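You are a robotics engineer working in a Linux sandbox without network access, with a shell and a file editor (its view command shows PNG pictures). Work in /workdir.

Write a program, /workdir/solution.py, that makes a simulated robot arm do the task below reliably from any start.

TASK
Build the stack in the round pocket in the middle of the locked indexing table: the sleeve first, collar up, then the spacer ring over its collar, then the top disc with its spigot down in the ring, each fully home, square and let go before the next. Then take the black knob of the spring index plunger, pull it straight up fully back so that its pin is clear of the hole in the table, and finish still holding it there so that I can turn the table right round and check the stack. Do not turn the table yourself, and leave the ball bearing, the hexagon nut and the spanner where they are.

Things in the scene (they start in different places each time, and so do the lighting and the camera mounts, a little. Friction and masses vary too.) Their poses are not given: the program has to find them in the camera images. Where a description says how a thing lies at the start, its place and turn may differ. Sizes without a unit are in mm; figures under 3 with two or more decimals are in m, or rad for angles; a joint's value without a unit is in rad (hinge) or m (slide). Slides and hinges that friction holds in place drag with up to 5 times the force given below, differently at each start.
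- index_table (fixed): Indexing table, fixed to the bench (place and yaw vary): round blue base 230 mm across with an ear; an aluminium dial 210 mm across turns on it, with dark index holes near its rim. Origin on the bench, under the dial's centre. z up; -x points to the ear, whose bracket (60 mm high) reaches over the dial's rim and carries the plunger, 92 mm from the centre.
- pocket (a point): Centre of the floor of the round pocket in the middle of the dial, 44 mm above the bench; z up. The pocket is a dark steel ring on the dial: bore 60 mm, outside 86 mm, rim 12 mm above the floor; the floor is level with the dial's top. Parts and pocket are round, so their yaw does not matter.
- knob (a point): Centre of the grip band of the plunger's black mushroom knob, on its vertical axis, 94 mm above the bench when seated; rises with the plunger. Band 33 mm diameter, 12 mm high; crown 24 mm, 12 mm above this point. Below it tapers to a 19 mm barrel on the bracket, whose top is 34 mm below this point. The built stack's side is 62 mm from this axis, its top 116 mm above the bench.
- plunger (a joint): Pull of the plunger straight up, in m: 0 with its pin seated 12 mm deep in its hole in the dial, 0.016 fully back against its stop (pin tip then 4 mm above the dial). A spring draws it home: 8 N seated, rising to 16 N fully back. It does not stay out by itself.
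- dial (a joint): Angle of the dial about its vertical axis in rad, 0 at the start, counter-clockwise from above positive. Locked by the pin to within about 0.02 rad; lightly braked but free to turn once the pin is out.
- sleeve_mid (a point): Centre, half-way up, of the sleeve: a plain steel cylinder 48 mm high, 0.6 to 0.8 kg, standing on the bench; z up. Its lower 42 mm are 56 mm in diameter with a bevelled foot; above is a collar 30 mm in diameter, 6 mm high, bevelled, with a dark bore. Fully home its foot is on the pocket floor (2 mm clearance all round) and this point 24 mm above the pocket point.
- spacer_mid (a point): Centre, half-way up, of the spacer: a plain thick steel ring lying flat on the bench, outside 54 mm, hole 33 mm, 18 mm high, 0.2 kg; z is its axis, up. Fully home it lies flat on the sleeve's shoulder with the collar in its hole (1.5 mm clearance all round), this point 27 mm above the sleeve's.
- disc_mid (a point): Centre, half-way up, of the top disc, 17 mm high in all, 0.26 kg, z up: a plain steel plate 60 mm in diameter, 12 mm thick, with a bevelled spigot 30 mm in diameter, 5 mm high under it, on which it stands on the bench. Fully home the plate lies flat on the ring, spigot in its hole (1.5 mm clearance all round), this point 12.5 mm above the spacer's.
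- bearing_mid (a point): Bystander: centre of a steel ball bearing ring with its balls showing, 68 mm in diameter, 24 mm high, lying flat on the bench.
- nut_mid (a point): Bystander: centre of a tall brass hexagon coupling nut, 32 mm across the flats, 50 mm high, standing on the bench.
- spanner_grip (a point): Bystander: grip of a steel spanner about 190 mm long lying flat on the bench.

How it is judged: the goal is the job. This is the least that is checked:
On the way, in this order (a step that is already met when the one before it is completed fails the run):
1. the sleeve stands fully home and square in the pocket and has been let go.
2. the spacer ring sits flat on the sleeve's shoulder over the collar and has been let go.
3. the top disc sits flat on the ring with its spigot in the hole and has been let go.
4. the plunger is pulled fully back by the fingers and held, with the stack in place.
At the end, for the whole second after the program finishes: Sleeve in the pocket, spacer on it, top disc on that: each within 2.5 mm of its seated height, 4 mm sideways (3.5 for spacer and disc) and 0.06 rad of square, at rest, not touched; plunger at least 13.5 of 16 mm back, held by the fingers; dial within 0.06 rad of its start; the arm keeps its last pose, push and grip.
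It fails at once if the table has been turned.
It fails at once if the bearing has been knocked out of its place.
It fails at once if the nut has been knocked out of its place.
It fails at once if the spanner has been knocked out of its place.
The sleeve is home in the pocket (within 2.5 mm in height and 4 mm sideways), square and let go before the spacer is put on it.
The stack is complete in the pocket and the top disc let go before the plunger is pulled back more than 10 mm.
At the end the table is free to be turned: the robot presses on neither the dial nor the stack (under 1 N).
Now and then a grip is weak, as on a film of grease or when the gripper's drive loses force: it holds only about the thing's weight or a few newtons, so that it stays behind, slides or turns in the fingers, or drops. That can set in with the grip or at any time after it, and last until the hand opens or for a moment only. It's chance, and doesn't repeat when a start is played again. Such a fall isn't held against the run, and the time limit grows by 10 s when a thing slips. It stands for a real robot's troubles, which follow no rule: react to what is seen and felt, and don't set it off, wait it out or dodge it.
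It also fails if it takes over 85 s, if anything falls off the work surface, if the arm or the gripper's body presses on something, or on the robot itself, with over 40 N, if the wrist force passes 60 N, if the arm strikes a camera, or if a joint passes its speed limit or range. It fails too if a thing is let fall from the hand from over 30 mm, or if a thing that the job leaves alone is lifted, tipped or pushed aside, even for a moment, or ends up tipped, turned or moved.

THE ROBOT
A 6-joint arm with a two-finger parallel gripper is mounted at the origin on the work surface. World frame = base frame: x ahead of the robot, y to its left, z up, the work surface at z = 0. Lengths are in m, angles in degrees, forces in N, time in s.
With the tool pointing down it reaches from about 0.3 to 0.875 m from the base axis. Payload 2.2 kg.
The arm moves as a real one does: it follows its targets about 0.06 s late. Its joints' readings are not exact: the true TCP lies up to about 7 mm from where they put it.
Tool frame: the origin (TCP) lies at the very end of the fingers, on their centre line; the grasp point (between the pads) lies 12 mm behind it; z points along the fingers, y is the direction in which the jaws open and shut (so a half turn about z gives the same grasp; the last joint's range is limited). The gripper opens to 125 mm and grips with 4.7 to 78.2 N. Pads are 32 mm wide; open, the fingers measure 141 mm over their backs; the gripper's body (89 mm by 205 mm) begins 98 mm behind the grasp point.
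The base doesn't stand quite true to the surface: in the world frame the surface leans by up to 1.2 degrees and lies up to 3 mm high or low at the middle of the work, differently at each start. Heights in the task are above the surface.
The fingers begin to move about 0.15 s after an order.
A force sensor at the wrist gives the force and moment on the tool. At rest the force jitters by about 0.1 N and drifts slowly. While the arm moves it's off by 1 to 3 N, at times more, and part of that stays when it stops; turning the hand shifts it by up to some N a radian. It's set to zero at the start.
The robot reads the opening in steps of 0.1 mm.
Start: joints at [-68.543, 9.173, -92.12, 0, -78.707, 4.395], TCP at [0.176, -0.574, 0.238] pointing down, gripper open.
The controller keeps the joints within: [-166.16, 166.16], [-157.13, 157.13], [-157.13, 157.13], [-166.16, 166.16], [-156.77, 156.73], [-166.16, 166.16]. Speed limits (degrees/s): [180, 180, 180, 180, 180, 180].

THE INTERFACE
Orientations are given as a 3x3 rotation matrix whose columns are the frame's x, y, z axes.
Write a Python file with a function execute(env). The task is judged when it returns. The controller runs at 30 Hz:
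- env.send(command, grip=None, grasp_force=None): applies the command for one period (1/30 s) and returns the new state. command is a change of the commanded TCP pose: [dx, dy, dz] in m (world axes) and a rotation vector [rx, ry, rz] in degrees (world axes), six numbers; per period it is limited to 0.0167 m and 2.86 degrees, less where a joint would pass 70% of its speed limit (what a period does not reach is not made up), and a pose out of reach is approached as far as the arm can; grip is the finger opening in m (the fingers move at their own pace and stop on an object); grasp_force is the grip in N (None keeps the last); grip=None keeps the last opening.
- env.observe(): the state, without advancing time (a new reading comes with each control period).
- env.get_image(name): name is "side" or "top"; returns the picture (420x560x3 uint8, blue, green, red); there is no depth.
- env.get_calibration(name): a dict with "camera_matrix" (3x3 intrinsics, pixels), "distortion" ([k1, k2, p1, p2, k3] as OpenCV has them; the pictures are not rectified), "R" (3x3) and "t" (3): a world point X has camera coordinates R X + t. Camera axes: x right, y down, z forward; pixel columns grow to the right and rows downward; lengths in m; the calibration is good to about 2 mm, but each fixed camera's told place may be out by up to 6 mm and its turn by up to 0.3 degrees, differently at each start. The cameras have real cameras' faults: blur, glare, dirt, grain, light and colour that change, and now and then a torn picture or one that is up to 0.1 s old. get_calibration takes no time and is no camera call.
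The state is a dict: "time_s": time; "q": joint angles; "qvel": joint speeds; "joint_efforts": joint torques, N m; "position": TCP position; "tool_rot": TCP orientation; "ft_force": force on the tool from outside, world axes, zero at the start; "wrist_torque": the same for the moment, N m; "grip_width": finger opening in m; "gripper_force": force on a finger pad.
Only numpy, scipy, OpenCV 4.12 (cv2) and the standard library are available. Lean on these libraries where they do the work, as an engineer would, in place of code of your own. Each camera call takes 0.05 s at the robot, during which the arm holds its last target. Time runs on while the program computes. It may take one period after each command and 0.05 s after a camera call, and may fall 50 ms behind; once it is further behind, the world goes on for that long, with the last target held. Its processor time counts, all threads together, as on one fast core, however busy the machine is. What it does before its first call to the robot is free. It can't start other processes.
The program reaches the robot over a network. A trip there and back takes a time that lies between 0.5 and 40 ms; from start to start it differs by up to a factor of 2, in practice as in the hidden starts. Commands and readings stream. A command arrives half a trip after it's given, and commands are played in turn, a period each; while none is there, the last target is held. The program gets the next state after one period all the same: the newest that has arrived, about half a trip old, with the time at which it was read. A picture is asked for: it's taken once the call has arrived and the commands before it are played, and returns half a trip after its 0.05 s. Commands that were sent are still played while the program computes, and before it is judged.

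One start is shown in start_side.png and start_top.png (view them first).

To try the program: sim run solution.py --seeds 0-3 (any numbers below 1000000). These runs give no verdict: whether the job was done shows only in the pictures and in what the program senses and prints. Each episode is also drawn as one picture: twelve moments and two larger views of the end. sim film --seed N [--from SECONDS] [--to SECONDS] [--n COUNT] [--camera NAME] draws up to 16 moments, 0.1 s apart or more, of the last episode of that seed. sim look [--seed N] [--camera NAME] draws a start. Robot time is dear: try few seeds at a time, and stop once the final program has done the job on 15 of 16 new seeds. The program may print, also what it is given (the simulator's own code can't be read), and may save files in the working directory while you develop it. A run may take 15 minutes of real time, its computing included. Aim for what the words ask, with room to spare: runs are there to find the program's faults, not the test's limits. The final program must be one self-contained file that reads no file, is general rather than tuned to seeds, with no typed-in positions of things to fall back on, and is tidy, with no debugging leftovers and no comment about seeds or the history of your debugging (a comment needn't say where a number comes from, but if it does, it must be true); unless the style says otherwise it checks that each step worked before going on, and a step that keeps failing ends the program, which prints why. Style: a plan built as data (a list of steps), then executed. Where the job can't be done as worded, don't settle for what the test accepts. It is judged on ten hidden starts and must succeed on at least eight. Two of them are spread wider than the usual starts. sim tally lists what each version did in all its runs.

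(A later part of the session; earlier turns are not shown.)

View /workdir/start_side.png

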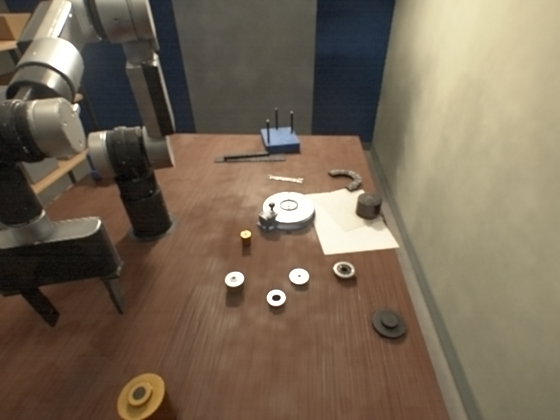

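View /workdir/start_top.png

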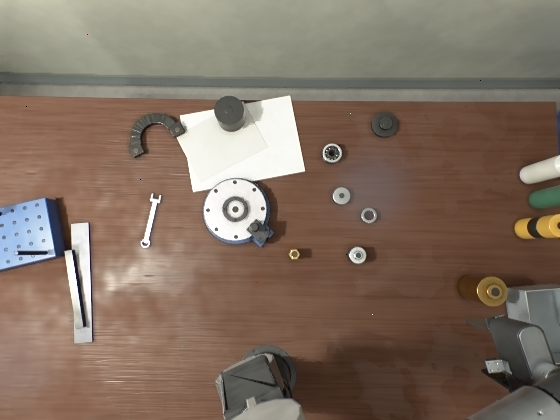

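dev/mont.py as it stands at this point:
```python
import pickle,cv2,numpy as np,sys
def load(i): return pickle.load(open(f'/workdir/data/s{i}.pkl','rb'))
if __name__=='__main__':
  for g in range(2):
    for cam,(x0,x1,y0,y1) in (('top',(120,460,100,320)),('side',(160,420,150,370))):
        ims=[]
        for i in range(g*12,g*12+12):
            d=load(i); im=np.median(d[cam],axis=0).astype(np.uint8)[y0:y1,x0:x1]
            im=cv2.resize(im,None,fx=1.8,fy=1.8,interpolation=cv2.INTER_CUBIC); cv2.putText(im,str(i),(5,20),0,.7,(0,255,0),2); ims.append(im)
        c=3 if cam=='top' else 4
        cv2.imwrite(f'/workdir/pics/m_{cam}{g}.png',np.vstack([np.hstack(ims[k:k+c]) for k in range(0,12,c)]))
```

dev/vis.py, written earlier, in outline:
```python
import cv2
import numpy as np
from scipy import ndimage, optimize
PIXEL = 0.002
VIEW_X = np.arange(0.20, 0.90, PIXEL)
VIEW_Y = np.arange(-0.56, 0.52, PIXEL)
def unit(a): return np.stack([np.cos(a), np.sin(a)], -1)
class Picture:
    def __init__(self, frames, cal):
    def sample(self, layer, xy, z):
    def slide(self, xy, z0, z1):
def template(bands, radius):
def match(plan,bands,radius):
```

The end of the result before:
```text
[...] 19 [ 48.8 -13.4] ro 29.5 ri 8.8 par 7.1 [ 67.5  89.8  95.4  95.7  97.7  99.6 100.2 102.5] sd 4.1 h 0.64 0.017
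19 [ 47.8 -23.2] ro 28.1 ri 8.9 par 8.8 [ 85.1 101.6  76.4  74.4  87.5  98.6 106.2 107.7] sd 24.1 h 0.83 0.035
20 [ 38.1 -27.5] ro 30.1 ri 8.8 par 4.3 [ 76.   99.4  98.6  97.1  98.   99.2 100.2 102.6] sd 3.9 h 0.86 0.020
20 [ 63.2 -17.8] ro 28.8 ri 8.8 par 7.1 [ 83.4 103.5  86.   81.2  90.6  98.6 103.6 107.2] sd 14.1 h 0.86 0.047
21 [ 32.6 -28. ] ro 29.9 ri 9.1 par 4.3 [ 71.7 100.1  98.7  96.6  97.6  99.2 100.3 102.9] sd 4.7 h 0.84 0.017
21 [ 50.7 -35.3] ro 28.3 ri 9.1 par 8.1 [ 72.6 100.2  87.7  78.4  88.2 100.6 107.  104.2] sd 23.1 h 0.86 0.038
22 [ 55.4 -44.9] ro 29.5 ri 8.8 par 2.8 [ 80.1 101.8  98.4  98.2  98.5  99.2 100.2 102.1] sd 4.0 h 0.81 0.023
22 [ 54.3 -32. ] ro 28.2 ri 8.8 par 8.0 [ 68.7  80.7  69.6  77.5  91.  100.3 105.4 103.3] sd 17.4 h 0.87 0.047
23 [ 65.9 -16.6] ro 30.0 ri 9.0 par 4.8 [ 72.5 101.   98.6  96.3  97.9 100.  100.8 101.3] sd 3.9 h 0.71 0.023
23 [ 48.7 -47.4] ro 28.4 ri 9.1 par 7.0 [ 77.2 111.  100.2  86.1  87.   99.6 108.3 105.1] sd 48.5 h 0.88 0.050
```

```bash
cd /workdir; cat >> dev/vis.py <<'E'

def find_table(p,plan):
    s=match(plan,[(.010,.030,1),(.043,.07,1)],.056); c=GRID[np.unravel_index(s.argmax(),s.shape)]
    c,r=fit_circle(p,p.slide(c,.02,.044),.044,.010,1,.004)
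    a=np.radians(np.arange(0,360,.5))
    def ring(rs): return p.sample(p.grey,c+unit(a)[:,None]*rs[:,None],.044)
    dark=ndimage.uniform_filter1d(ring(np.arange(.080,.099,.002)).mean(1),50,mode='wrap')
    ear=a[dark.argmin()]
    h=ring(np.arange(.090,.095,.002)).mean(1)
    dip=ndimage.grey_closing(h,30,mode='wrap')-h
    dip[np.cos(a-ear)>np.cos(.5)]=0
    ph=np.angle((dip**2*np.exp(8j*(a-ear))).sum())/8
    return c,ear+ph,ph,r
E
cat > dev/v3.py <<'E'
import sys,time; sys.path.insert(0,'/workdir/dev')
from mont import load
from vis import *
for i in range(24):
    d=load(i); p=Picture(d['top'],d['top_cal'])
    plan=p.sample(p.grey,GRID,.02)
    c,e,ph,r=find_table(p,plan)
    c2,r2=fit_circle(p,p.slide(c,.044,.044),.056,.043,1)
    print(i,c.round(4),np.degrees([e,ph]).round(1),round(r*1e3,1),((c2-c)*1e3).round(1),round(r2*1e3,1))
E
python3 dev/v3.py
cat dev/vis.py > dev/e1.py; cat >> dev/e1.py <<'E'
from scipy.spatial.transform import Rotation as Rot
import pickle
def down(yaw): return Rot.from_euler('z',yaw)*Rot.from_euler('x',np.pi)
def execute(env):
    p=Picture([env.get_image('top') for _ in range(3)],env.get_calibration('top'))
    c,ear,_,_=find_table(p,p.sample(p.grey,GRID,.02))
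    s=env.observe(); S={'p':np.array([.176,-.574,.238]),'R':down(np.radians(-72.938)),'s':s}; log=[]; tag=['']
    def step(P,R=None,**k):
        R=R or S['R']
        S['s']=env.send(np.r_[P-S['p'],(R*S['R'].inv()).as_rotvec(degrees=True)],**k); S['p']=P.copy();S['R']=R
        log.append((tag[0],P.copy(),R.as_matrix(),S['s']))
    def move(P,yaw,T):
        P0,R0=S['p'].copy(),S['R']; w=(down(yaw)*R0.inv()).as_rotvec(); n=int(T*30)
        for i in range(1,n+1):
            u=i/n;u=u*u*(3-2*u); step(P0+u*(np.array(P)-P0),Rot.from_rotvec(u*w)*R0)
    def wait(n,**k):
        for i in range(n): step(S['p'],**k)
    yaw=(ear+np.pi/4+np.pi/2)%np.pi-np.pi/2-0.0
    tag[0]='go'; move([*c,.16],yaw,2.5); wait(15)
    tag[0]='dn'; move([*c,.075],yaw,.8); wait(15)
    f0=S['s']['ft_force']
    tag[0]='touch'
    while S['s']['ft_force'][2]-f0[2]<10 and S['p'][2]>.02: step(S['p']+[0,0,-.0005])
    wait(10)
    tag[0]='up'; move(S['p']+[0,0,.007],yaw,.4); wait(10)
    tag[0]='close'
    w=.125
    while w>.08 and np.linalg.norm((S['s']['ft_force']-f0)[:2])<15:
        w-=.001; step(S['p'],grip=w,grasp_force=20)
    wait(10)
    y=S['R'].as_matrix()[:,1]
    tag[0]='adm'
    for i in range(60):
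        f=(S['s']['ft_force']-f0)@y
        step(S['p']+y*np.clip(f*.00003,-.0006,.0006),grip=.07)
    tag[0]='wig'
    P=S['p'].copy()
    move(P+y*.002,yaw,.7);move(P-y*.002,yaw,1.4);move(P,yaw,.7)
    tag[0]='open'; wait(20,grip=.125)
    tag[0]='turn'; move(S['p']+[0,0,.07],yaw,.6); move(S['p'],yaw-np.sign(yaw)*np.pi/2,1.7); wait(15)
    tag[0]='shut'; wait(50,grip=0)
    pickle.dump((log,c,yaw),open('/workdir/data/e1.pkl','wb'))
E
sim run dev/e1.py --seeds 3
cat > dev/p1.py <<'E'
import pickle,numpy as np
from scipy.spatial.transform import Rotation as Rot
np.set_printoptions(precision=2,suppress=True,linewidth=220,floatmode='fixed')
log,c,yaw=pickle.load(open('data/e1.pkl','rb'));print(c,yaw)
for i,(t,P,R,s) in enumerate(log):
    if i%(2 if t in('touch','close','adm','wig') else 4)==0: print(t,'%.2f'%s['time_s'],P*1e3,(s['position']-P)*1e3,Rot.from_matrix(s['tool_rot']@R.T).as_rotvec(degrees=True),s['ft_force']@R,s['wrist_torque']@R,'%.1f %.1f'%(s['grip_width']*1e3,s['gripper_force']))
E
python3 dev/p1.py
```

```text
0 [0.5864 0.0779] [256.9   1.9] 9.6 [-1.3 -0.5] 42.5
1 [0.5827 0.1108] [96.5 -2.5] 10.5 [-0.6 -0.7] 43.3
2 [0.6364 0.0858] [109.8  -1.2] 10.4 [-0.2 -0.7] 43.0
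3 [0.6278 0.1006] [194.2  -3.3] 10.4 [-1.  -0.5] 43.1
4 [0.6964 0.046 ] [107.6  -1.9] 10.3 [-0.7 -0.1] 42.8
5 [0.5398 0.2044] [142.8  -3.2] 9.6 [-0.7 -1.7] 42.2
6 [0.6803 0.1944] [158.5  -2. ] 10.3 [-0.7 -0.8] 43.0
7 [0.6422 0.2247] [132.8  -2.2] 10.1 [-1.2 -1.8] 43.6
8 [0.4805 0.2862] [229.4  -2.1] 10.1 [-0.2 -1.3] 42.7
9 [0.5356 0.2001] [227.5  -1.5] 9.4 [-0.5 -1.4] 41.8
10 [0.6096 0.1197] [119.4  -2.1] 10.4 [-0.5 -0.5] 43.1
11 [0.6593 0.0518] [99.1 -1.9] 10.0 [-1.5 -0.7] 42.8
12 [0.4927 0.2014] [124.8  -4.2] 10.3 [-1.  -1.4] 43.2
13 [0.6461 0.2691] [139.2  -2.3] 9.1 [-0.9 -2.7] 42.2
14 [0.6627 0.056 ] [242.2  -0.8] 10.4 [-1.1 -0.6] 43.5
15 [0.5767 0.153 ] [101.7  -3.3] 10.2 [-1.3 -1.3] 42.7
16 [0.4962 0.1553] [153.8  -3.2] 10.1 [-0.4 -0.7] 42.5
17 [0.6495 0.0967] [157.2  -2.8] 10.3 [-0.5 -0.2] 43.0
18 [0.4773 0.0607] [108.3  -3.7] 9.6 [-0.2 -1.5] 42.5
19 [0.6812 0.1604] [104.6  -0.9] 10.0 [-1.2 -1.5] 43.0
20 [0.503  0.1702] [184.   -2.5] 10.2 [-0.7 -0.7] 42.7
21 [0.6798 0.1584] [109.3   3.3] 10.4 [-0.7 -0.6] 43.6
22 [0.6008 0.1197] [206.2  -5.3] 10.4 [-0.8 -0.9] 43.4
23 [0.5265 0.2467] [113.3   0.3] 9.8 [-0.2 -1.4] 42.6
seed 3: ran (21.27 s, 0.05 s of it while the program computed)
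  peaks (forces smoothed over 0.04 s; joint_speed as a share of its limit): {'wrist_N': 18.87, 'joint_speed': 0.44}
seed 3 drawn, picture: /workdir/pics/film_25_3.png
1 run
[0.63 0.10] 1.0324360300493796
go 0.33 [ 176.24 -573.64  237.96] [-1.28  5.86 -8.69] [ 0.93  0.22 -0.08] [-0.17  0.26  0.20] [-0.01  0.01 -0.00] 125.0 0.0
go 0.47 [ 181.76 -565.41  237.01] [-6.75 -1.83 -7.76] [ 0.91  0.25 -1.48] [1.20 1.49 1.25] [-0.13  0.08 -0.00] 125.0 0.0
go 0.60 [ 193.96 -547.19  234.90] [-11.35 -12.13  -2.35] [ 0.45  0.15 -2.92] [ 0.15  1.15 -0.24] [-0.10  0.06  0.02] 125.0 0.0
go 0.73 [ 212.01 -520.23  231.78] [-14.61 -19.24   1.19] [ 0.20  0.05 -4.10] [-0.14  0.90  0.07] [-0.07  0.02  0.00] 125.0 0.0
go 0.87 [ 235.11 -485.74  227.79] [-18.25 -24.50   2.14] [ 0.18  0.05 -5.17] [-0.20 -0.32  1.03] [-0.07 -0.00  0.01] 125.0 0.0
go 1.00 [ 262.42 -444.97  223.08] [-21.36 -29.08   3.07] [ 0.15  0.05 -6.07] [-0.49  0.63  0.73] [-0.06 -0.03  0.00] 125.0 0.0
go 1.13 [ 293.13 -399.12  217.78] [-23.90 -32.77   3.88] [ 0.11  0.03 -6.79] [-0.68  0.38  1.10] [-0.03 -0.06  0.01] 125.0 0.0
go 1.27 [ 326.40 -349.44  212.03] [-25.84 -35.58   4.54] [ 0.08  0.01 -7.33] [-0.32  0.56  0.08] [-0.01 -0.04 -0.01] 125.0 0.0
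go 1.40 [ 361.42 -297.16  205.99] [-27.16 -37.48   5.04] [ 0.05 -0.01 -7.68] [-0.20  0.73  0.62] [-0.00 -0.04  0.01] 125.0 0.0
go 1.53 [ 397.37 -243.49  199.78] [-27.83 -38.42   5.35] [ 0.04 -0.03 -7.83] [-0.64  1.45  0.79] [ 0.03 -0.05  0.03] 125.0 0.0
go 1.67 [ 433.42 -189.66  193.56] [-27.88 -38.39   5.92] [ 0.03 -0.09 -7.80] [-1.21 -0.41 -0.51] [ 0.07 -0.04 -0.01] 125.0 0.0
go 1.80 [ 468.75 -136.91  187.46] [-29.04 -36.88   4.28] [ 0.08  0.09 -7.58] [-0.49  0.19  1.10] [ 0.09 -0.02  0.01] 125.0 0.0
go 1.93 [502.54 -86.46 181.62] [-27.75 -35.25   4.11] [ 0.06  0.09 -7.19] [-0.45  1.13  0.50] [ 0.06  0.03 -0.01] 125.0 0.0
go 2.07 [533.96 -39.55 176.20] [-26.17 -32.60   3.47] [ 0.05  0.15 -6.65] [-1.36 -0.86 -0.13] [0.07 0.03 0.00] 125.0 0.0
go 2.20 [562.20   2.61 171.32] [-23.91 -29.06   2.64] [ 0.04  0.21 -5.93] [ 0.33 -0.59  0.57] [0.08 0.07 0.01] 125.0 0.0
go 2.33 [586.43  38.78 167.14] [-20.98 -24.59   1.66] [ 0.02  0.26 -5.04] [ 1.17 -0.33  0.69] [ 0.08  0.09 -0.01] 125.0 0.0
go 2.47 [605.82  67.74 163.79] [-17.25 -19.14   0.55] [ 0.00  0.27 -3.97] [ 0.18 -0.64  0.40] [ 0.07  0.10 -0.00] 125.0 0.0
go 2.60 [619.57  88.26 161.42] [-12.05 -12.55  -0.60] [ 0.02  0.17 -2.73] [ 0.81 -0.18  1.44] [ 0.01  0.14 -0.00] 125.0 0.0
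go 2.73 [626.83  99.11 160.16] [-7.21 -5.19 -1.66] [ 0.02  0.21 -1.30] [ 1.16 -0.23  0.60] [ 0.07  0.13 -0.01] 125.0 0.0
go 2.87 [627.78 100.52 160.00] [-1.45  1.14 -1.19] [ 0.04  0.11 -0.05] [ 0.89 -0.07  0.64] [ 0.03  0.14 -0.00] 125.0 0.0
go 3.00 [627.78 100.52 160.00] [-0.82  0.51 -0.32] [-0.04  0.08  0.05] [-0.52  0.01  0.40] [0.00 0.01 0.00] 125.0 0.0
go 3.13 [627.78 100.52 160.00] [-0.87  0.52 -0.34] [-0.04  0.09  0.05] [-0.63 -0.20  0.67] [ 0.03 -0.01 -0.01] 125.0 0.0
go 3.27 [627.78 100.52 160.00] [-0.37  0.61  0.14] [-0.02  0.04  0.04] [-0.37 -0.30  0.56] [ 0.05  0.02 -0.01] 125.0 0.0
dn 3.40 [627.78 100.52 156.35] [-0.16  0.46  3.95] [-0.01  0.02  0.02] [-0.35 -0.36  0.65] [ 0.05  0.02 -0.01] 125.0 0.0
dn 3.53 [627.78 100.52 142.53] [ 2.57  0.92 15.70] [ 0.06 -0.35  0.02] [ 0.33 -0.18 -1.69] [ 0.00  0.07 -0.00] 125.0 0.0
dn 3.67 [627.78 100.52 122.80] [ 1.10  0.60 17.30] [ 0.02 -0.14  0.01] [-0.40 -0.36 -0.14] [ 0.07  0.02 -0.01] 125.0 0.0
dn 3.80 [627.78 100.52 101.89] [-0.33  0.20 15.36] [-0.03  0.06  0.01] [ 0.40 -0.46  0.68] [0.06 0.02 0.00] 125.0 0.0
dn 3.93 [627.78 100.52  84.53] [-0.57  0.13 11.73] [-0.03  0.10  0.00] [ 0.18 -0.44  0.37] [ 0.05  0.03 -0.01] 125.0 0.0
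dn 4.07 [627.78 100.52  75.43] [-0.81  0.07  4.91] [-0.04  0.14  0.00] [-0.47 -0.08  1.19] [0.06 0.03 0.00] 125.0 0.0
dn 4.20 [627.78 100.52  75.00] [-0.89  0.04 -0.85] [-0.04  0.15  0.00] [-0.31 -0.35  1.51] [0.08 0.02 0.00] 125.0 0.0
dn 4.33 [627.78 100.52  75.00] [0.19 0.30 0.18] [-0.02 -0.00  0.01] [-0.40 -0.25  0.48] [0.02 0.05 0.00] 125.0 0.0
dn 4.47 [627.78 100.52  75.00] [0.17 0.27 0.24] [-0.02 -0.00  0.01] [-0.23 -0.41  0.17] [0.04 0.02 0.01] 125.0 0.0
dn 4.60 [627.78 100.52  75.00] [0.03 0.24 0.24] [-0.02  0.01  0.01] [-0.53 -0.47  0.52] [ 0.05  0.02 -0.00] 125.0 0.0
touch 4.67 [627.78 100.52  74.00] [0.18 0.29 1.40] [-0.01 -0.01  0.01] [-0.26 -0.47  0.41] [ 0.05  0.02 -0.00] 125.0 0.0
touch 4.73 [627.78 100.52  73.00] [0.32 0.33 2.36] [-0.01 -0.04  0.01] [-0.39 -0.65  0.56] [0.07 0.02 0.01] 125.0 0.0
touch 4.80 [627.78 100.52  72.00] [0.93 0.45 3.24] [ 0.01 -0.12  0.01] [-0.48 -0.61  0.74] [0.08 0.03 0.00] 125.0 0.0
touch 4.87 [627.78 100.52  71.00] [1.57 0.61 3.76] [ 0.03 -0.20  0.01] [ 0.14 -0.46  0.11] [0.02 0.06 0.01] 125.0 0.0
touch 4.93 [627.78 100.52  70.00] [1.12 0.50 3.32] [ 0.02 -0.14  0.01] [-0.27 -0.47  0.66] [ 0.06  0.02 -0.01] 125.0 0.0
touch 5.00 [627.78 100.52  69.00] [0.51 0.36 2.67] [ 0.00 -0.06  0.01] [-0.50 -0.56  0.86] [ 0.07  0.02 -0.02] 125.0 0.0
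touch 5.07 [627.78 100.52  68.00] [0.31 0.32 2.33] [-0.01 -0.03  0.01] [-0.31 -0.06  0.46] [0.08 0.03 0.01] 125.0 0.0
touch 5.13 [627.78 100.52  67.00] [0.28 0.30 2.21] [-0.01 -0.03  0.01] [-0.24 -0.14  0.49] [ 0.05  0.03 -0.00] 125.0 0.0
touch 5.20 [627.78 100.52  66.00] [0.26 0.31 2.14] [-0.01 -0.02  0.01] [-0.36 -0.42  0.58] [ 0.05  0.02 -0.02] 125.0 0.0
touch 5.27 [627.78 100.52  65.00] [0.23 0.29 2.08] [-0.01 -0.02  0.01] [-0.23 -0.22  0.67] [ 0.05  0.04 -0.01] 125.0 0.0
touch 5.33 [627.78 100.52  64.00] [0.18 0.33 2.03] [-0.00 -0.01  0.00] [-0.12 -0.37  0.39] [ 0.07  0.04 -0.00] 125.0 0.0
touch 5.40 [627.78 100.52  63.00] [0.13 0.39 1.99] [ 0.00 -0.00  0.00] [-0.22 -0.44  0.37] [0.06 0.02 0.00] 125.0 0.0
touch 5.47 [627.78 100.52  62.00] [0.13 0.37 1.97] [ 0.00 -0.00  0.00] [-0.25 -0.48  0.54] [0.06 0.03 0.00] 125.0 0.0
touch 5.53 [627.78 100.52  61.00] [0.12 0.37 1.96] [ 0.00 -0.00  0.00] [-0.16 -0.40  0.49] [0.06 0.01 0.01] 125.0 0.0
touch 5.60 [627.78 100.52  60.00] [0.11 0.38 1.96] [ 0.00 -0.00  0.00] [-0.28 -0.37  0.47] [ 0.06  0.03 -0.01] 125.0 0.0
touch 5.67 [627.78 100.52  59.00] [0.11 0.36 1.95] [-0.00 -0.00  0.00] [-0.34 -0.41  0.25] [0.05 0.03 0.00] 125.0 0.0
touch 5.73 [627.78 100.52  58.00] [0.10 0.37 1.95] [-0.00 -0.00  0.00] [-0.33 -0.46  0.19] [ 0.04  0.03 -0.02] 125.0 0.0
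touch 5.80 [627.78 100.52  57.00] [0.10 0.37 1.95] [-0.00 -0.00  0.00] [-0.30 -0.35  0.53] [ 0.05  0.02 -0.00] 125.0 0.0
touch 5.87 [627.78 100.52  56.00] [0.10 0.36 1.94] [-0.00 -0.00  0.00] [-0.15 -0.46  0.44] [ 0.05  0.04 -0.00] 125.0 0.0
touch 5.93 [627.78 100.52  55.00] [0.10 0.37 1.94] [-0.00 -0.00  0.00] [-0.07 -0.52  0.44] [0.06 0.03 0.01] 125.0 0.0
touch 6.00 [627.78 100.52  54.00] [0.10 0.36 1.94] [-0.00 -0.00  0.00] [-0.46 -0.67  0.56] [ 0.05  0.04 -0.00] 125.0 0.0
touch 6.07 [627.78 100.52  53.00] [0.10 0.36 1.94] [-0.00 -0.00  0.00] [-0.39 -0.49  0.34] [ 0.06  0.05 -0.02] 125.0 0.0
touch 6.13 [627.78 100.52  52.00] [0.10 0.36 1.94] [-0.00 -0.00  0.00] [-0.33 -0.37  0.40] [0.06 0.03 0.02] 125.0 0.0
touch 6.20 [627.78 100.52  51.00] [0.10 0.36 1.94] [-0.00 -0.00  0.00] [-0.46 -0.40  0.32] [ 0.06  0.02 -0.00] 125.0 0.0
touch 6.27 [627.78 100.52  50.00] [0.10 0.36 1.94] [-0.00 -0.00  0.00] [-0.17 -0.62  0.36] [0.06 0.03 0.01] 125.0 0.0
touch 6.33 [627.78 100.52  49.00] [0.10 0.36 1.94] [-0.00 -0.00  0.00] [-0.32 -0.50  0.64] [ 0.07  0.03 -0.00] 125.0 0.0
touch 6.40 [627.78 100.52  48.00] [0.10 0.36 1.94] [-0.00 -0.00  0.00] [-0.04 -0.39  0.62] [ 0.06  0.03 -0.01] 125.0 0.0
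touch 6.47 [627.78 100.52  47.00] [0.10 0.36 1.94] [-0.00 -0.00  0.00] [-0.34 -0.37  0.44] [ 0.06  0.03 -0.00] 125.0 0.0
touch 6.53 [627.78 100.52  46.00] [0.10 0.36 1.94] [-0.00 -0.00  0.00] [-0.40 -0.66  0.33] [0.06 0.04 0.02] 125.0 0.0
touch 6.60 [627.78 100.52  45.00] [0.10 0.36 1.94] [-0.00 -0.00  0.00] [-0.26 -0.46  0.10] [ 0.06  0.03 -0.01] 125.0 0.0
touch 6.67 [627.78 100.52  44.00] [0.10 0.36 1.94] [-0.00 -0.00  0.00] [-0.07 -0.43  0.33] [ 0.07  0.01 -0.00] 125.0 0.0
touch 6.73 [627.78 100.52  43.00] [0.10 0.36 1.94] [-0.00 -0.00  0.00] [-0.13 -0.39  0.38] [ 0.06  0.03 -0.01] 125.0 0.0
touch 6.80 [627.78 100.52  42.00] [0.10 0.36 1.94] [-0.00 -0.00  0.00] [-0.39 -0.39  0.49] [0.07 0.02 0.01] 125.0 0.0
touch 6.87 [627.78 100.52  41.00] [0.10 0.36 1.94] [-0.00 -0.00 -0.01] [-0.32 -0.45  0.61] [0.06 0.03 0.00] 125.0 0.0
touch 6.93 [627.78 100.52  40.00] [0.10 0.36 1.94] [-0.00 -0.00 -0.01] [-0.27 -0.40  0.46] [0.06 0.02 0.02] 125.0 0.0
touch 7.00 [627.78 100.52  39.00] [0.10 0.36 1.94] [-0.00 -0.00 -0.00] [-0.33 -0.27  0.49] [ 0.05  0.02 -0.01] 125.0 0.0
touch 7.07 [627.78 100.52  38.00] [0.23 0.43 2.60] [-0.00 -0.00 -0.03] [-1.44 -1.70 -1.70] [ 0.22 -0.17  0.09] 125.0 0.4
touch 7.13 [627.78 100.52  37.50] [0.54 0.55 2.95] [-0.00 -0.03 -0.06] [-1.42 -3.36 -6.54] [ 0.39 -0.32  0.15] 125.0 3.3
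touch 7.20 [627.78 100.52  37.50] [0.54 0.48 2.87] [-0.02 -0.01 -0.02] [ -2.62  -5.95 -14.65] [ 0.46 -0.35  0.06] 125.0 7.9
touch 7.27 [627.78 100.52  37.50] [0.56 0.52 2.90] [-0.02 -0.01 -0.05] [ -2.28  -5.33 -12.24] [ 0.49 -0.40  0.11] 125.0 6.4
touch 7.33 [627.78 100.52  37.50] [0.55 0.52 2.90] [-0.02 -0.01 -0.04] [ -2.51  -5.41 -12.37] [ 0.46 -0.39  0.09] 125.0 6.5
touch 7.40 [627.78 100.52  37.50] [0.55 0.50 2.89] [-0.02 -0.01 -0.04] [ -2.46  -5.57 -13.04] [ 0.47 -0.36  0.08] 125.0 6.9
up 7.53 [627.78 100.52  38.59] [0.55 0.51 1.80] [-0.02 -0.01 -0.04] [ -2.43  -5.44 -12.67] [ 0.47 -0.39  0.09] 125.0 6.7
up 7.67 [627.78 100.52  41.87] [ 0.53  0.51 -1.44] [-0.00 -0.03 -0.03] [-1.78 -3.75 -7.84] [ 0.36 -0.23  0.06] 125.0 4.2
up 7.80 [627.78 100.52  44.36] [-0.51  0.19 -3.18] [-0.01  0.05 -0.03] [-1.04 -0.47  0.95] [0.08 0.01 0.01] 125.0 0.0
up 7.93 [627.78 100.52  44.50] [-0.75  0.17 -0.91] [-0.02  0.06 -0.02] [-0.34 -0.39  0.17] [0.04 0.04 0.00] 125.0 0.0
up 8.07 [627.78 100.52  44.50] [-0.86  0.14 -0.68] [-0.02  0.09 -0.02] [-0.33 -0.38  0.69] [ 0.07  0.02 -0.00] 125.0 0.0
close 8.20 [627.78 100.52  44.50] [-0.30  0.25 -0.09] [-0.01  0.03 -0.01] [-0.48 -0.41  0.77] [ 0.05  0.03 -0.02] 125.0 0.0
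close 8.27 [627.78 100.52  44.50] [-0.15  0.31  0.12] [-0.01  0.02 -0.01] [-0.37 -0.43  0.70] [ 0.06  0.03 -0.01] 125.0 0.0
close 8.33 [627.78 100.52  44.50] [-0.07  0.31  0.24] [-0.01  0.01 -0.01] [-0.38 -0.30  0.76] [ 0.06  0.02 -0.01] 125.0 0.0
close 8.40 [627.78 100.52  44.50] [-0.02  0.33  0.32] [-0.00  0.01 -0.01] [-0.48 -0.36  0.73] [ 0.07  0.03 -0.00] 124.3 0.0
close 8.47 [627.78 100.52  44.50] [-0.00  0.39  0.37] [ 0.01  0.01 -0.01] [-0.40 -0.40  0.75] [0.05 0.03 0.00] 122.6 0.0
close 8.53 [627.78 100.52  44.50] [0.00 0.42 0.39] [ 0.01  0.01 -0.01] [-0.39 -0.39  0.73] [ 0.06  0.03 -0.00] 120.6 0.0
close 8.60 [627.78 100.52  44.50] [0.03 0.42 0.42] [ 0.01  0.00 -0.01] [-0.40 -0.42  0.79] [0.05 0.01 0.01] 118.7 0.0
close 8.67 [627.78 100.52  44.50] [0.04 0.42 0.44] [ 0.01  0.00 -0.01] [-0.43 -0.42  0.71] [0.07 0.02 0.01] 116.7 0.0
close 8.73 [627.78 100.52  44.50] [0.05 0.43 0.45] [ 0.01  0.00 -0.01] [-0.45 -0.45  0.81] [0.06 0.04 0.01] 114.7 0.0
close 8.80 [627.78 100.52  44.50] [0.05 0.43 0.46] [ 0.01  0.00 -0.01] [-0.35 -0.47  0.77] [ 0.05  0.02 -0.00] 112.6 0.0
close 8.87 [627.78 100.52  44.50] [0.05 0.43 0.46] [ 0.01  0.00 -0.01] [-0.43 -0.43  0.93] [0.06 0.04 0.00] 110.7 0.0
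close 8.93 [627.78 100.52  44.50] [0.06 0.43 0.47] [ 0.01  0.00 -0.01] [-0.36 -0.43  0.80] [0.07 0.02 0.01] 108.7 0.0
close 9.00 [627.78 100.52  44.50] [0.06 0.43 0.47] [ 0.01  0.00 -0.01] [-0.36 -0.31  0.85] [0.07 0.02 0.00] 106.7 0.0
close 9.07 [627.78 100.52  44.50] [0.06 0.43 0.47] [ 0.01  0.00 -0.01] [-0.29 -0.47  0.82] [ 0.06  0.03 -0.01] 104.6 0.0
close 9.13 [627.78 100.52  44.50] [0.05 0.44 0.47] [ 0.01  0.00 -0.01] [-0.25 -0.10  0.85] [0.14 0.02 0.00] 102.6 0.4
close 9.20 [627.78 100.52  44.50] [-0.75  0.87  0.30] [ 0.05  0.10 -0.03] [-0.27 -1.37 -0.57] [0.64 0.13 0.03] 100.7 1.4
close 9.27 [627.78 100.52  44.50] [-1.58  1.32  0.21] [ 0.10  0.21 -0.07] [ 0.57 -3.66 -0.95] [1.20 0.27 0.02] 98.7 2.4
close 9.33 [627.78 100.52  44.50] [-2.40  1.80  0.11] [ 0.15  0.32 -0.09] [ 0.63 -5.53 -1.53] [ 1.61  0.31 -0.00] 96.7 3.0
close 9.40 [627.78 100.52  44.50] [-3.23  2.26 -0.00] [ 0.20  0.42 -0.12] [ 1.15 -7.33 -2.53] [2.14 0.44 0.03] 94.7 3.9
close 9.47 [627.78 100.52  44.50] [-4.06  2.73 -0.10] [ 0.25  0.53 -0.15] [ 1.43 -8.90 -3.41] [2.61 0.51 0.03] 92.8 4.8
close 9.53 [627.78 100.52  44.50] [-4.89  3.20 -0.19] [ 0.30  0.64 -0.19] [  1.85 -10.70  -4.30] [3.12 0.59 0.05] 90.8 5.8
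close 9.60 [627.78 100.52  44.50] [-5.72  3.68 -0.28] [ 0.34  0.74 -0.22] [  2.08 -12.33  -5.13] [3.61 0.68 0.07] 88.8 6.7
close 9.67 [627.78 100.52  44.50] [-6.54  4.17 -0.34] [ 0.38  0.84 -0.22] [  2.08 -14.11  -5.42] [3.83 0.66 0.07] 86.8 8.5
close 9.73 [627.78 100.52  44.50] [-6.57  4.19 -0.31] [ 0.38  0.85 -0.23] [  1.88 -13.58  -3.97] [3.81 0.62 0.08] 86.4 20.0
close 9.80 [627.78 100.52  44.50] [-6.57  4.20 -0.33] [ 0.37  0.84 -0.22] [  1.71 -13.34  -5.22] [3.72 0.57 0.10] 86.4 20.0
close 9.87 [627.78 100.52  44.50] [-6.57  4.20 -0.32] [ 0.37  0.84 -0.23] [  1.83 -13.62  -4.46] [3.77 0.60 0.09] 86.4 20.0
close 9.93 [627.78 100.52  44.50] [-6.57  4.20 -0.32] [ 0.37  0.84 -0.23] [  1.63 -13.44  -4.82] [3.76 0.59 0.11] 86.4 20.0
close 10.00 [627.78 100.52  44.50] [-6.57  4.20 -0.32] [ 0.37  0.84 -0.23] [  1.72 -13.48  -4.64] [3.74 0.59 0.10] 86.4 20.0
adm 10.07 [627.11 100.92  44.50] [-5.90  3.80 -0.32] [ 0.37  0.84 -0.23] [  1.89 -13.47  -4.61] [3.76 0.61 0.09] 86.4 20.0
adm 10.13 [626.44 101.32  44.50] [-5.24  3.41 -0.29] [ 0.36  0.83 -0.22] [  1.43 -12.54  -2.53] [3.54 0.53 0.11] 86.4 20.0
adm 10.20 [625.86 101.66  44.50] [-4.68  3.08 -0.27] [ 0.34  0.77 -0.22] [ 1.43 -9.44  0.32] [2.94 0.51 0.11] 86.4 19.9
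adm 10.27 [625.44 101.91  44.50] [-4.27  2.83 -0.26] [ 0.33  0.70 -0.23] [ 1.39 -6.91  1.72] [2.57 0.52 0.10] 86.4 19.9
adm 10.33 [625.13 102.10  44.50] [-3.97  2.66 -0.25] [ 0.33  0.64 -0.23] [ 1.32 -5.37  2.56] [2.37 0.47 0.06] 86.4 19.9
adm 10.40 [624.88 102.25  44.50] [-3.72  2.51 -0.25] [ 0.32  0.60 -0.23] [ 1.43 -4.59  3.07] [2.33 0.51 0.08] 86.4 19.9
adm 10.47 [624.68 102.37  44.50] [-3.52  2.38 -0.24] [ 0.31  0.57 -0.24] [ 1.66 -4.62  3.06] [2.44 0.55 0.07] 86.4 19.8
adm 10.53 [624.45 102.51  44.50] [-3.28  2.24 -0.25] [ 0.28  0.53 -0.23] [ 1.76 -4.84  2.83] [2.68 0.56 0.10] 86.4 19.8
adm 10.60 [624.22 102.65  44.50] [-3.05  2.10 -0.19] [ 0.27  0.50 -0.23] [ 1.79 -4.92  3.40] [2.53 0.56 0.09] 86.4 19.9
adm 10.67 [624.00 102.78  44.50] [-2.83  1.97 -0.19] [ 0.26  0.47 -0.23] [ 1.72 -4.36  3.13] [2.55 0.59 0.10] 86.4 19.9
adm 10.73 [623.78 102.90  44.50] [-2.61  1.84 -0.11] [ 0.23  0.43 -0.22] [ 1.71 -5.43  3.86] [2.65 0.52 0.13] 86.4 19.9
adm 10.80 [623.54 103.05  44.50] [-2.37  1.69 -0.12] [ 0.21  0.40 -0.21] [ 1.91 -4.92  2.46] [2.59 0.62 0.15] 86.4 19.9
adm 10.87 [623.32 103.18  44.50] [-2.15  1.57 -0.11] [ 0.21  0.37 -0.21] [ 1.63 -3.98  4.11] [2.48 0.53 0.16] 86.4 19.9
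adm 10.93 [623.12 103.30  44.50] [-1.94  1.44 -0.04] [ 0.18  0.33 -0.20] [ 1.78 -5.17  3.35] [2.62 0.55 0.19] 86.4 19.9
adm 11.00 [622.89 103.44  44.50] [-1.71  1.30 -0.02] [ 0.16  0.30 -0.20] [ 1.88 -4.70  3.52] [2.51 0.58 0.20] 86.4 19.9
adm 11.07 [622.67 103.57  44.50] [-1.50  1.17 -0.02] [ 0.15  0.27 -0.19] [ 1.77 -4.14  3.87] [2.46 0.56 0.21] 86.4 19.9
adm 11.13 [622.48 103.68  44.50] [-1.30  1.06  0.03] [ 0.13  0.24 -0.18] [ 1.95 -4.94  3.31] [2.57 0.60 0.26] 86.4 19.9
adm 11.20 [622.25 103.82  44.50] [-1.07  0.92  0.07] [ 0.10  0.20 -0.17] [ 1.81 -4.76  3.86] [2.47 0.55 0.28] 86.4 19.9
adm 11.27 [622.04 103.94  44.50] [-0.86  0.80  0.08] [ 0.10  0.18 -0.17] [ 1.69 -4.22  4.28] [2.42 0.56 0.29] 86.4 19.9
adm 11.33 [621.85 104.06  44.50] [-0.67  0.68  0.08] [ 0.08  0.15 -0.16] [ 1.85 -3.99  4.53] [2.49 0.58 0.32] 86.4 19.9
adm 11.40 [621.66 104.17  44.50] [-0.47  0.57  0.12] [ 0.06  0.11 -0.14] [ 1.87 -4.12  4.64] [2.45 0.57 0.36] 86.4 19.9
adm 11.47 [621.47 104.29  44.50] [-0.27  0.46  0.17] [ 0.05  0.09 -0.11] [ 1.75 -4.33  5.86] [2.43 0.56 0.36] 86.4 19.9
adm 11.53 [621.28 104.40  44.50] [-0.08  0.35  0.23] [ 0.03  0.06 -0.08] [ 1.65 -4.51  6.20] [2.28 0.51 0.35] 86.4 19.9
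adm 11.60 [621.08 104.52  44.50] [0.12 0.23 0.22] [ 0.01  0.03 -0.06] [ 1.67 -3.79  5.26] [2.27 0.57 0.35] 86.4 19.9
adm 11.67 [620.92 104.61  44.50] [0.28 0.14 0.23] [ 0.00  0.01 -0.04] [ 1.76 -3.12  6.47] [2.19 0.55 0.35] 86.4 19.9
adm 11.73 [620.79 104.69  44.50] [0.41 0.06 0.24] [-0.00 -0.02 -0.02] [ 1.93 -2.81  5.63] [2.12 0.59 0.35] 86.4 19.9
adm 11.80 [620.68 104.76  44.50] [0.52 0.00 0.28] [-0.02 -0.04 -0.02] [ 1.61 -2.40  7.62] [1.90 0.49 0.35] 86.4 19.9
adm 11.87 [620.58 104.81  44.50] [ 0.61 -0.05  0.28] [-0.02 -0.05 -0.02] [ 1.64 -1.73  7.67] [1.83 0.54 0.36] 86.4 19.9
adm 11.93 [620.53 104.85  44.50] [ 0.66 -0.08  0.29] [-0.02 -0.06 -0.01] [ 1.70 -1.03  8.48] [1.70 0.53 0.35] 86.4 19.9
adm 12.00 [620.50 104.86  44.50] [ 0.69 -0.10  0.29] [-0.03 -0.07 -0.01] [ 1.74 -0.60  8.70] [1.61 0.53 0.36] 86.4 19.9
wig 12.07 [620.55 104.84  44.50] [ 0.65 -0.06  0.33] [-0.03 -0.08 -0.00] [ 1.33 -0.48  9.80] [1.46 0.44 0.38] 86.4 19.9
wig 12.13 [620.66 104.77  44.50] [0.52 0.01 0.31] [-0.03 -0.08 -0.00] [ 1.53 -0.42  8.60] [1.45 0.50 0.37] 86.4 19.9
wig 12.20 [620.84 104.66  44.50] [0.35 0.11 0.32] [-0.03 -0.08 -0.00] [ 1.34 -0.48  9.67] [1.45 0.45 0.36] 86.4 19.9
wig 12.27 [621.06 104.53  44.50] [0.13 0.24 0.32] [-0.03 -0.08 -0.00] [ 1.38 -0.53  8.97] [1.43 0.46 0.37] 86.4 19.9
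wig 12.33 [621.30 104.39  44.50] [-0.11  0.39  0.32] [-0.03 -0.08 -0.00] [ 1.46 -0.37  9.25] [1.47 0.47 0.36] 86.4 19.9
wig 12.40 [621.54 104.24  44.50] [-0.35  0.53  0.32] [-0.03 -0.08  0.02] [ 1.45 -0.35  9.14] [1.45 0.47 0.38] 86.4 19.9
wig 12.47 [621.77 104.10  44.50] [-0.58  0.67  0.32] [-0.04 -0.06  0.05] [ 1.42 -0.24  9.66] [1.37 0.49 0.36] 86.4 19.9
wig 12.53 [621.97 103.99  44.50] [-0.78  0.79  0.33] [-0.05 -0.02  0.07] [ 1.25 -0.85  9.69] [1.37 0.41 0.38] 86.4 19.9
wig 12.60 [622.12 103.90  44.50] [-0.92  0.88  0.33] [-0.06  0.02  0.10] [ 0.86 -1.41  9.23] [1.41 0.31 0.37] 86.4 19.9
wig 12.67 [622.21 103.85  44.50] [-1.00  0.93  0.33] [-0.07  0.06  0.11] [ 0.29 -1.93  8.83] [1.40 0.16 0.39] 86.4 19.9
wig 12.73 [622.21 103.84  44.50] [-1.00  0.93  0.32] [-0.05  0.09  0.11] [ 0.16 -2.76  8.46] [1.49 0.14 0.35] 86.4 19.9
wig 12.80 [622.17 103.87  44.50] [-0.95  0.90  0.32] [-0.04  0.10  0.10] [ 0.13 -3.42  8.16] [1.58 0.12 0.33] 86.4 19.9
wig 12.87 [622.08 103.92  44.50] [-0.87  0.85  0.32] [-0.02  0.11  0.10] [ 0.17 -3.88  8.04] [1.62 0.15 0.31] 86.4 20.0
wig 12.93 [621.96 103.99  44.50] [-0.75  0.78  0.32] [-0.01  0.11  0.09] [ 0.47 -4.03  8.14] [1.63 0.20 0.29] 86.4 20.0
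wig 13.00 [621.81 104.08  44.50] [-0.59  0.69  0.32] [-0.01  0.11  0.09] [ 0.52 -4.16  8.00] [1.67 0.20 0.28] 86.4 20.0
wig 13.07 [621.64 104.19  44.50] [-0.41  0.58  0.32] [-0.01  0.11  0.09] [ 0.60 -4.34  8.09] [1.68 0.22 0.28] 86.4 20.0
wig 13.13 [621.44 104.31  44.50] [-0.22  0.46  0.32] [-0.01  0.11  0.08] [ 0.50 -4.19  7.98] [1.67 0.23 0.27] 86.4 20.0
wig 13.20 [621.22 104.44  44.50] [0.00 0.33 0.32] [-0.01  0.11  0.08] [ 0.50 -4.21  8.01] [1.67 0.22 0.22] 86.4 20.0
wig 13.27 [620.99 104.57  44.50] [0.23 0.19 0.32] [-0.01  0.10  0.07] [ 0.26 -4.41  8.51] [1.75 0.15 0.19] 86.4 20.0
wig 13.33 [620.75 104.72  44.50] [0.47 0.05 0.33] [0.00 0.08 0.05] [ 0.27 -4.28  9.27] [1.77 0.18 0.13] 86.4 19.9
wig 13.40 [620.50 104.86  44.50] [ 0.72 -0.10  0.33] [0.01 0.03 0.04] [ 0.61 -3.55  9.73] [1.75 0.24 0.08] 86.4 19.9
wig 13.47 [620.26 105.01  44.50] [ 0.96 -0.24  0.34] [ 0.02 -0.01  0.03] [ 1.14 -2.82 10.48] [1.70 0.34 0.02] 86.4 19.9
wig 13.53 [620.02 105.15  44.50] [ 1.19 -0.39  0.34] [ 0.03 -0.05  0.02] [ 1.57 -2.17 11.35] [ 1.65  0.49 -0.04] 86.4 19.9
wig 13.60 [619.79 105.29  44.50] [ 1.41 -0.52  0.35] [ 0.04 -0.09  0.00] [ 2.00 -1.28 12.34] [ 1.53  0.58 -0.09] 86.4 19.9
wig 13.67 [619.57 105.42  44.50] [ 1.62 -0.65  0.41] [ 0.02 -0.13 -0.01] [ 1.58 -0.20 13.21] [ 1.12  0.44 -0.08] 86.4 19.9
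wig 13.73 [619.37 105.54  44.50] [ 1.81 -0.76  0.41] [ 0.01 -0.16 -0.01] [ 1.33  1.41 13.47] [ 0.84  0.41 -0.09] 86.4 19.9
wig 13.80 [619.19 105.65  44.50] [ 1.98 -0.86  0.42] [-0.01 -0.19 -0.01] [ 1.24  2.92 14.75] [ 0.57  0.38 -0.10] 86.4 19.9
wig 13.87 [619.04 105.74  44.50] [ 2.12 -0.95  0.50] [-0.04 -0.21 -0.02] [ 0.89  3.66 15.58] [ 0.16  0.28 -0.07] 86.4 20.0
wig 13.93 [618.92 105.81  44.50] [ 2.23 -1.01  0.50] [-0.06 -0.23 -0.02] [ 0.77  5.13 16.13] [-0.08  0.27 -0.04] 86.4 20.0
wig 14.00 [618.83 105.86  44.50] [ 2.31 -1.06  0.50] [-0.07 -0.25 -0.01] [ 0.54  6.32 16.80] [-0.34  0.18 -0.02] 86.4 20.0
wig 14.07 [618.79 105.89  44.50] [ 2.35 -1.08  0.50] [-0.08 -0.26 -0.01] [ 0.83  6.81 17.22] [-0.38  0.25 -0.02] 86.4 20.0
wig 14.13 [618.80 105.88  44.50] [ 2.34 -1.08  0.51] [-0.08 -0.27 -0.01] [ 0.84  7.18 17.66] [-0.44  0.25 -0.02] 86.4 20.0
wig 14.20 [618.88 105.83  44.50] [ 2.26 -1.03  0.51] [-0.08 -0.27 -0.01] [ 0.91  7.19 17.66] [-0.46  0.24 -0.01] 86.4 20.0
wig 14.27 [619.03 105.74  44.50] [ 2.11 -0.94  0.51] [-0.08 -0.27 -0.01] [ 0.90  7.11 17.60] [-0.45  0.27 -0.01] 86.4 20.0
wig 14.33 [619.23 105.62  44.50] [ 1.91 -0.82  0.51] [-0.08 -0.27 -0.01] [ 0.93  7.11 17.49] [-0.44  0.26 -0.03] 86.4 20.0
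wig 14.40 [619.46 105.49  44.50] [ 1.68 -0.68  0.51] [-0.08 -0.27 -0.01] [ 0.82  7.29 17.62] [-0.47  0.24 -0.02] 86.4 20.0
wig 14.47 [619.70 105.34  44.50] [ 1.43 -0.54  0.51] [-0.08 -0.27 -0.01] [ 0.87  7.23 17.57] [-0.46  0.24 -0.01] 86.4 20.0
wig 14.53 [619.94 105.20  44.50] [ 1.19 -0.39  0.51] [-0.08 -0.27 -0.01] [ 0.85  7.21 17.64] [-0.44  0.25 -0.03] 86.4 20.0
wig 14.60 [620.16 105.07  44.50] [ 0.98 -0.26  0.50] [-0.08 -0.27 -0.00] [ 0.76  7.01 16.98] [-0.43  0.25  0.01] 86.4 20.0
wig 14.67 [620.34 104.96  44.50] [ 0.80 -0.16  0.50] [-0.09 -0.25  0.00] [ 0.54  6.64 16.13] [-0.33  0.16  0.03] 86.4 20.0
wig 14.73 [620.46 104.89  44.50] [ 0.69 -0.09  0.50] [-0.09 -0.24  0.00] [ 0.06  5.93 15.62] [-0.24  0.03  0.05] 86.4 20.0
wig 14.80 [620.50 104.86  44.50] [ 0.65 -0.06  0.49] [-0.09 -0.22  0.01] [-0.33  5.53 15.09] [-0.18 -0.06  0.08] 86.4 20.0
open 14.87 [620.50 104.86  44.50] [ 0.65 -0.06  0.49] [-0.10 -0.22  0.01] [-0.65  5.25 14.84] [-0.13 -0.10  0.08] 86.4 20.0
open 15.00 [620.50 104.86  44.50] [ 0.65 -0.05  0.51] [-0.10 -0.21  0.01] [-0.36  3.17  9.29] [-0.21  0.02  0.06] 86.8 10.2
open 15.13 [620.50 104.86  44.50] [3.73 1.13 4.08] [-0.04 -0.49  0.13] [ 0.71  0.38 -0.26] [-0.02  0.09 -0.00] 114.1 0.0
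open 15.27 [620.50 104.86  44.50] [2.65 1.41 3.29] [-0.02 -0.34  0.13] [ 0.20 -0.57  0.25] [ 0.08  0.08 -0.00] 124.4 0.0
open 15.40 [620.50 104.86  44.50] [1.90 1.12 2.22] [-0.01 -0.22  0.08] [-0.23 -0.63  0.94] [0.09 0.01 0.01] 125.0 0.0
turn 15.53 [620.50 104.86  46.90] [ 1.81  0.90 -0.50] [ 0.01 -0.18  0.04] [-0.36 -0.10  0.47] [ 0.06  0.02 -0.00] 125.0 0.0
turn 15.67 [620.50 104.86  62.65] [ -1.38   0.09 -14.52] [-0.06  0.24 -0.00] [ 0.12 -0.29  2.64] [ 0.08  0.01 -0.00] 125.0 0.0
turn 15.80 [620.50 104.86  85.31] [ -0.68   0.23 -17.76] [-0.03  0.14 -0.00] [-0.01 -0.09  1.69] [ 0.05  0.03 -0.02] 125.0 0.0
turn 15.93 [620.50 104.86 105.67] [  1.46   0.75 -12.14] [ 0.04 -0.18  0.00] [-0.43 -0.07  0.06] [ 0.07  0.04 -0.01] 125.0 0.0
turn 16.07 [620.50 104.86 114.50] [ 1.70  0.81 -2.14] [ 0.06 -0.24  0.00] [-0.78 -0.98  0.13] [ 0.06  0.01 -0.01] 125.0 0.0
turn 16.20 [620.50 104.86 114.50] [1.49 0.78 2.48] [ 0.05 -0.21  1.41] [ 0.18  0.02 -0.19] [ 0.02  0.07 -0.00] 125.0 0.0
turn 16.33 [620.50 104.86 114.50] [0.79 0.58 1.40] [ 0.02 -0.08  3.40] [0.06 0.33 0.35] [ 0.01  0.05 -0.01] 125.0 0.0
turn 16.47 [620.50 104.86 114.50] [0.31 0.48 0.98] [ 0.01 -0.02  5.06] [-0.70 -0.44  1.07] [ 0.08 -0.03 -0.01] 125.0 0.0
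turn 16.60 [620.50 104.86 114.50] [0.51 0.55 1.17] [ 0.01 -0.04  6.35] [-0.38 -0.75  0.46] [ 0.07 -0.00  0.01] 125.0 0.0
turn 16.73 [620.50 104.86 114.50] [0.59 0.57 1.22] [ 0.01 -0.05  7.24] [-0.16  0.10  0.44] [ 0.05 -0.01 -0.01] 125.0 0.0
turn 16.87 [620.50 104.86 114.50] [0.43 0.51 1.06] [ 0.01 -0.03  7.74] [-0.19 -0.68  1.24] [ 0.05 -0.02  0.01] 125.0 0.0
turn 17.00 [620.50 104.86 114.50] [0.51 0.53 1.15] [ 0.01 -0.04  7.86] [-0.34 -0.02  0.55] [ 0.05 -0.02 -0.01] 125.0 0.0
turn 17.13 [620.50 104.86 114.50] [0.55 0.54 1.19] [ 0.01 -0.05  7.60] [-0.24 -0.21  0.95] [ 0.04 -0.04 -0.00] 125.0 0.0
turn 17.27 [620.50 104.86 114.50] [0.47 0.52 1.10] [ 0.01 -0.04  6.94] [0.03 0.27 1.50] [ 0.03 -0.03 -0.01] 125.0 0.0
turn 17.40 [620.50 104.86 114.50] [0.51 0.53 1.14] [ 0.01 -0.04  5.90] [-0.21  0.16  1.14] [-0.00 -0.04 -0.01] 125.0 0.0
turn 17.53 [620.50 104.86 114.50] [0.53 0.54 1.16] [ 0.01 -0.05  4.47] [-0.38  0.35  0.84] [ 0.03 -0.02  0.01] 125.0 0.0
turn 17.67 [620.50 104.86 114.50] [0.49 0.52 1.12] [ 0.01 -0.04  2.65] [0.07 0.27 0.65] [ 0.01 -0.05 -0.00] 125.0 0.0
turn 17.80 [620.50 104.86 114.50] [0.50 0.53 1.13] [ 0.01 -0.04  0.54] [-0.29 -0.10  0.38] [ 0.02 -0.05  0.03] 125.0 0.0
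turn 17.93 [620.50 104.86 114.50] [0.52 0.53 1.15] [ 0.01 -0.04  0.02] [-0.23 -0.07  0.60] [ 0.02 -0.05  0.01] 125.0 0.0
turn 18.07 [620.50 104.86 114.50] [0.50 0.53 1.06] [ 0.01 -0.04  0.01] [-0.21  0.05  0.46] [ 0.02 -0.05  0.01] 125.0 0.0
turn 18.20 [620.50 104.86 114.50] [0.11 0.44 0.67] [0.00 0.01 0.00] [-0.13  0.03  0.51] [ 0.02 -0.04  0.00] 125.0 0.0
shut 18.33 [620.50 104.86 114.50] [-0.03  0.39  0.52] [-0.00  0.02  0.00] [-0.19 -0.11  0.41] [ 0.01 -0.03  0.01] 125.0 0.0
shut 18.47 [620.50 104.86 114.50] [-0.07  0.38  0.49] [-0.00  0.02  0.00] [-0.18  0.04  0.54] [ 0.02 -0.04 -0.01] 124.6 0.0
shut 18.60 [620.50 104.86 114.50] [-0.09  0.38  0.48] [-0.00  0.03  0.00] [-0.16  0.01  0.58] [ 0.02 -0.05  0.02] 97.3 0.0
shut 18.73 [620.50 104.86 114.50] [-0.11  0.38  0.46] [-0.00  0.03  0.00] [-0.10 -0.10  0.47] [ 0.03 -0.04 -0.01] 61.0 0.0
shut 18.87 [620.50 104.86 114.50] [-0.11  0.38  0.46] [-0.00  0.03 -0.00] [-0.12  0.03  0.41] [ 0.02 -0.04 -0.00] 24.3 0.0
shut 19.00 [620.50 104.86 114.50] [-0.11  0.38  0.46] [-0.00  0.03 -0.00] [-0.05 -0.06  0.47] [ 0.01 -0.05 -0.02] 1.9 0.0
shut 19.13 [620.50 104.86 114.50] [-0.11  0.38  0.46] [-0.00  0.03  0.00] [-0.18 -0.10  0.44] [ 0.03 -0.04  0.01] 0.4 0.0
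shut 19.27 [620.50 104.86 114.50] [-0.11  0.38  0.46] [-0.00  0.03  0.00] [-0.25 -0.00  0.43] [ 0.01 -0.06 -0.01] 0.4 0.0
shut 19.40 [620.50 104.86 114.50] [0.06 0.42 0.47] [0.00 0.00 0.00] [-0.10  0.08  0.52] [ 0.01 -0.04 -0.00] 0.4 0.0
shut 19.53 [620.50 104.86 114.50] [0.05 0.41 0.45] [0.00 0.01 0.00] [-0.17  0.07  0.41] [ 0.01 -0.05  0.01] 0.4 0.0
shut 19.67 [620.50 104.86 114.50] [0.06 0.42 0.46] [0.00 0.00 0.00] [-0.17  0.01  0.55] [ 0.00 -0.05  0.01] 0.4 0.0
shut 19.80 [620.50 104.86 114.50] [0.06 0.42 0.46] [0.00 0.00 0.00] [-0.16  0.03  0.49] [ 0.01 -0.06 -0.00] 0.4 0.0
shut 19.93 [620.50 104.86 114.50] [0.05 0.42 0.45] [0.00 0.00 0.00] [-0.24 -0.04  0.42] [ 0.02 -0.03  0.00] 0.4 0.0
```

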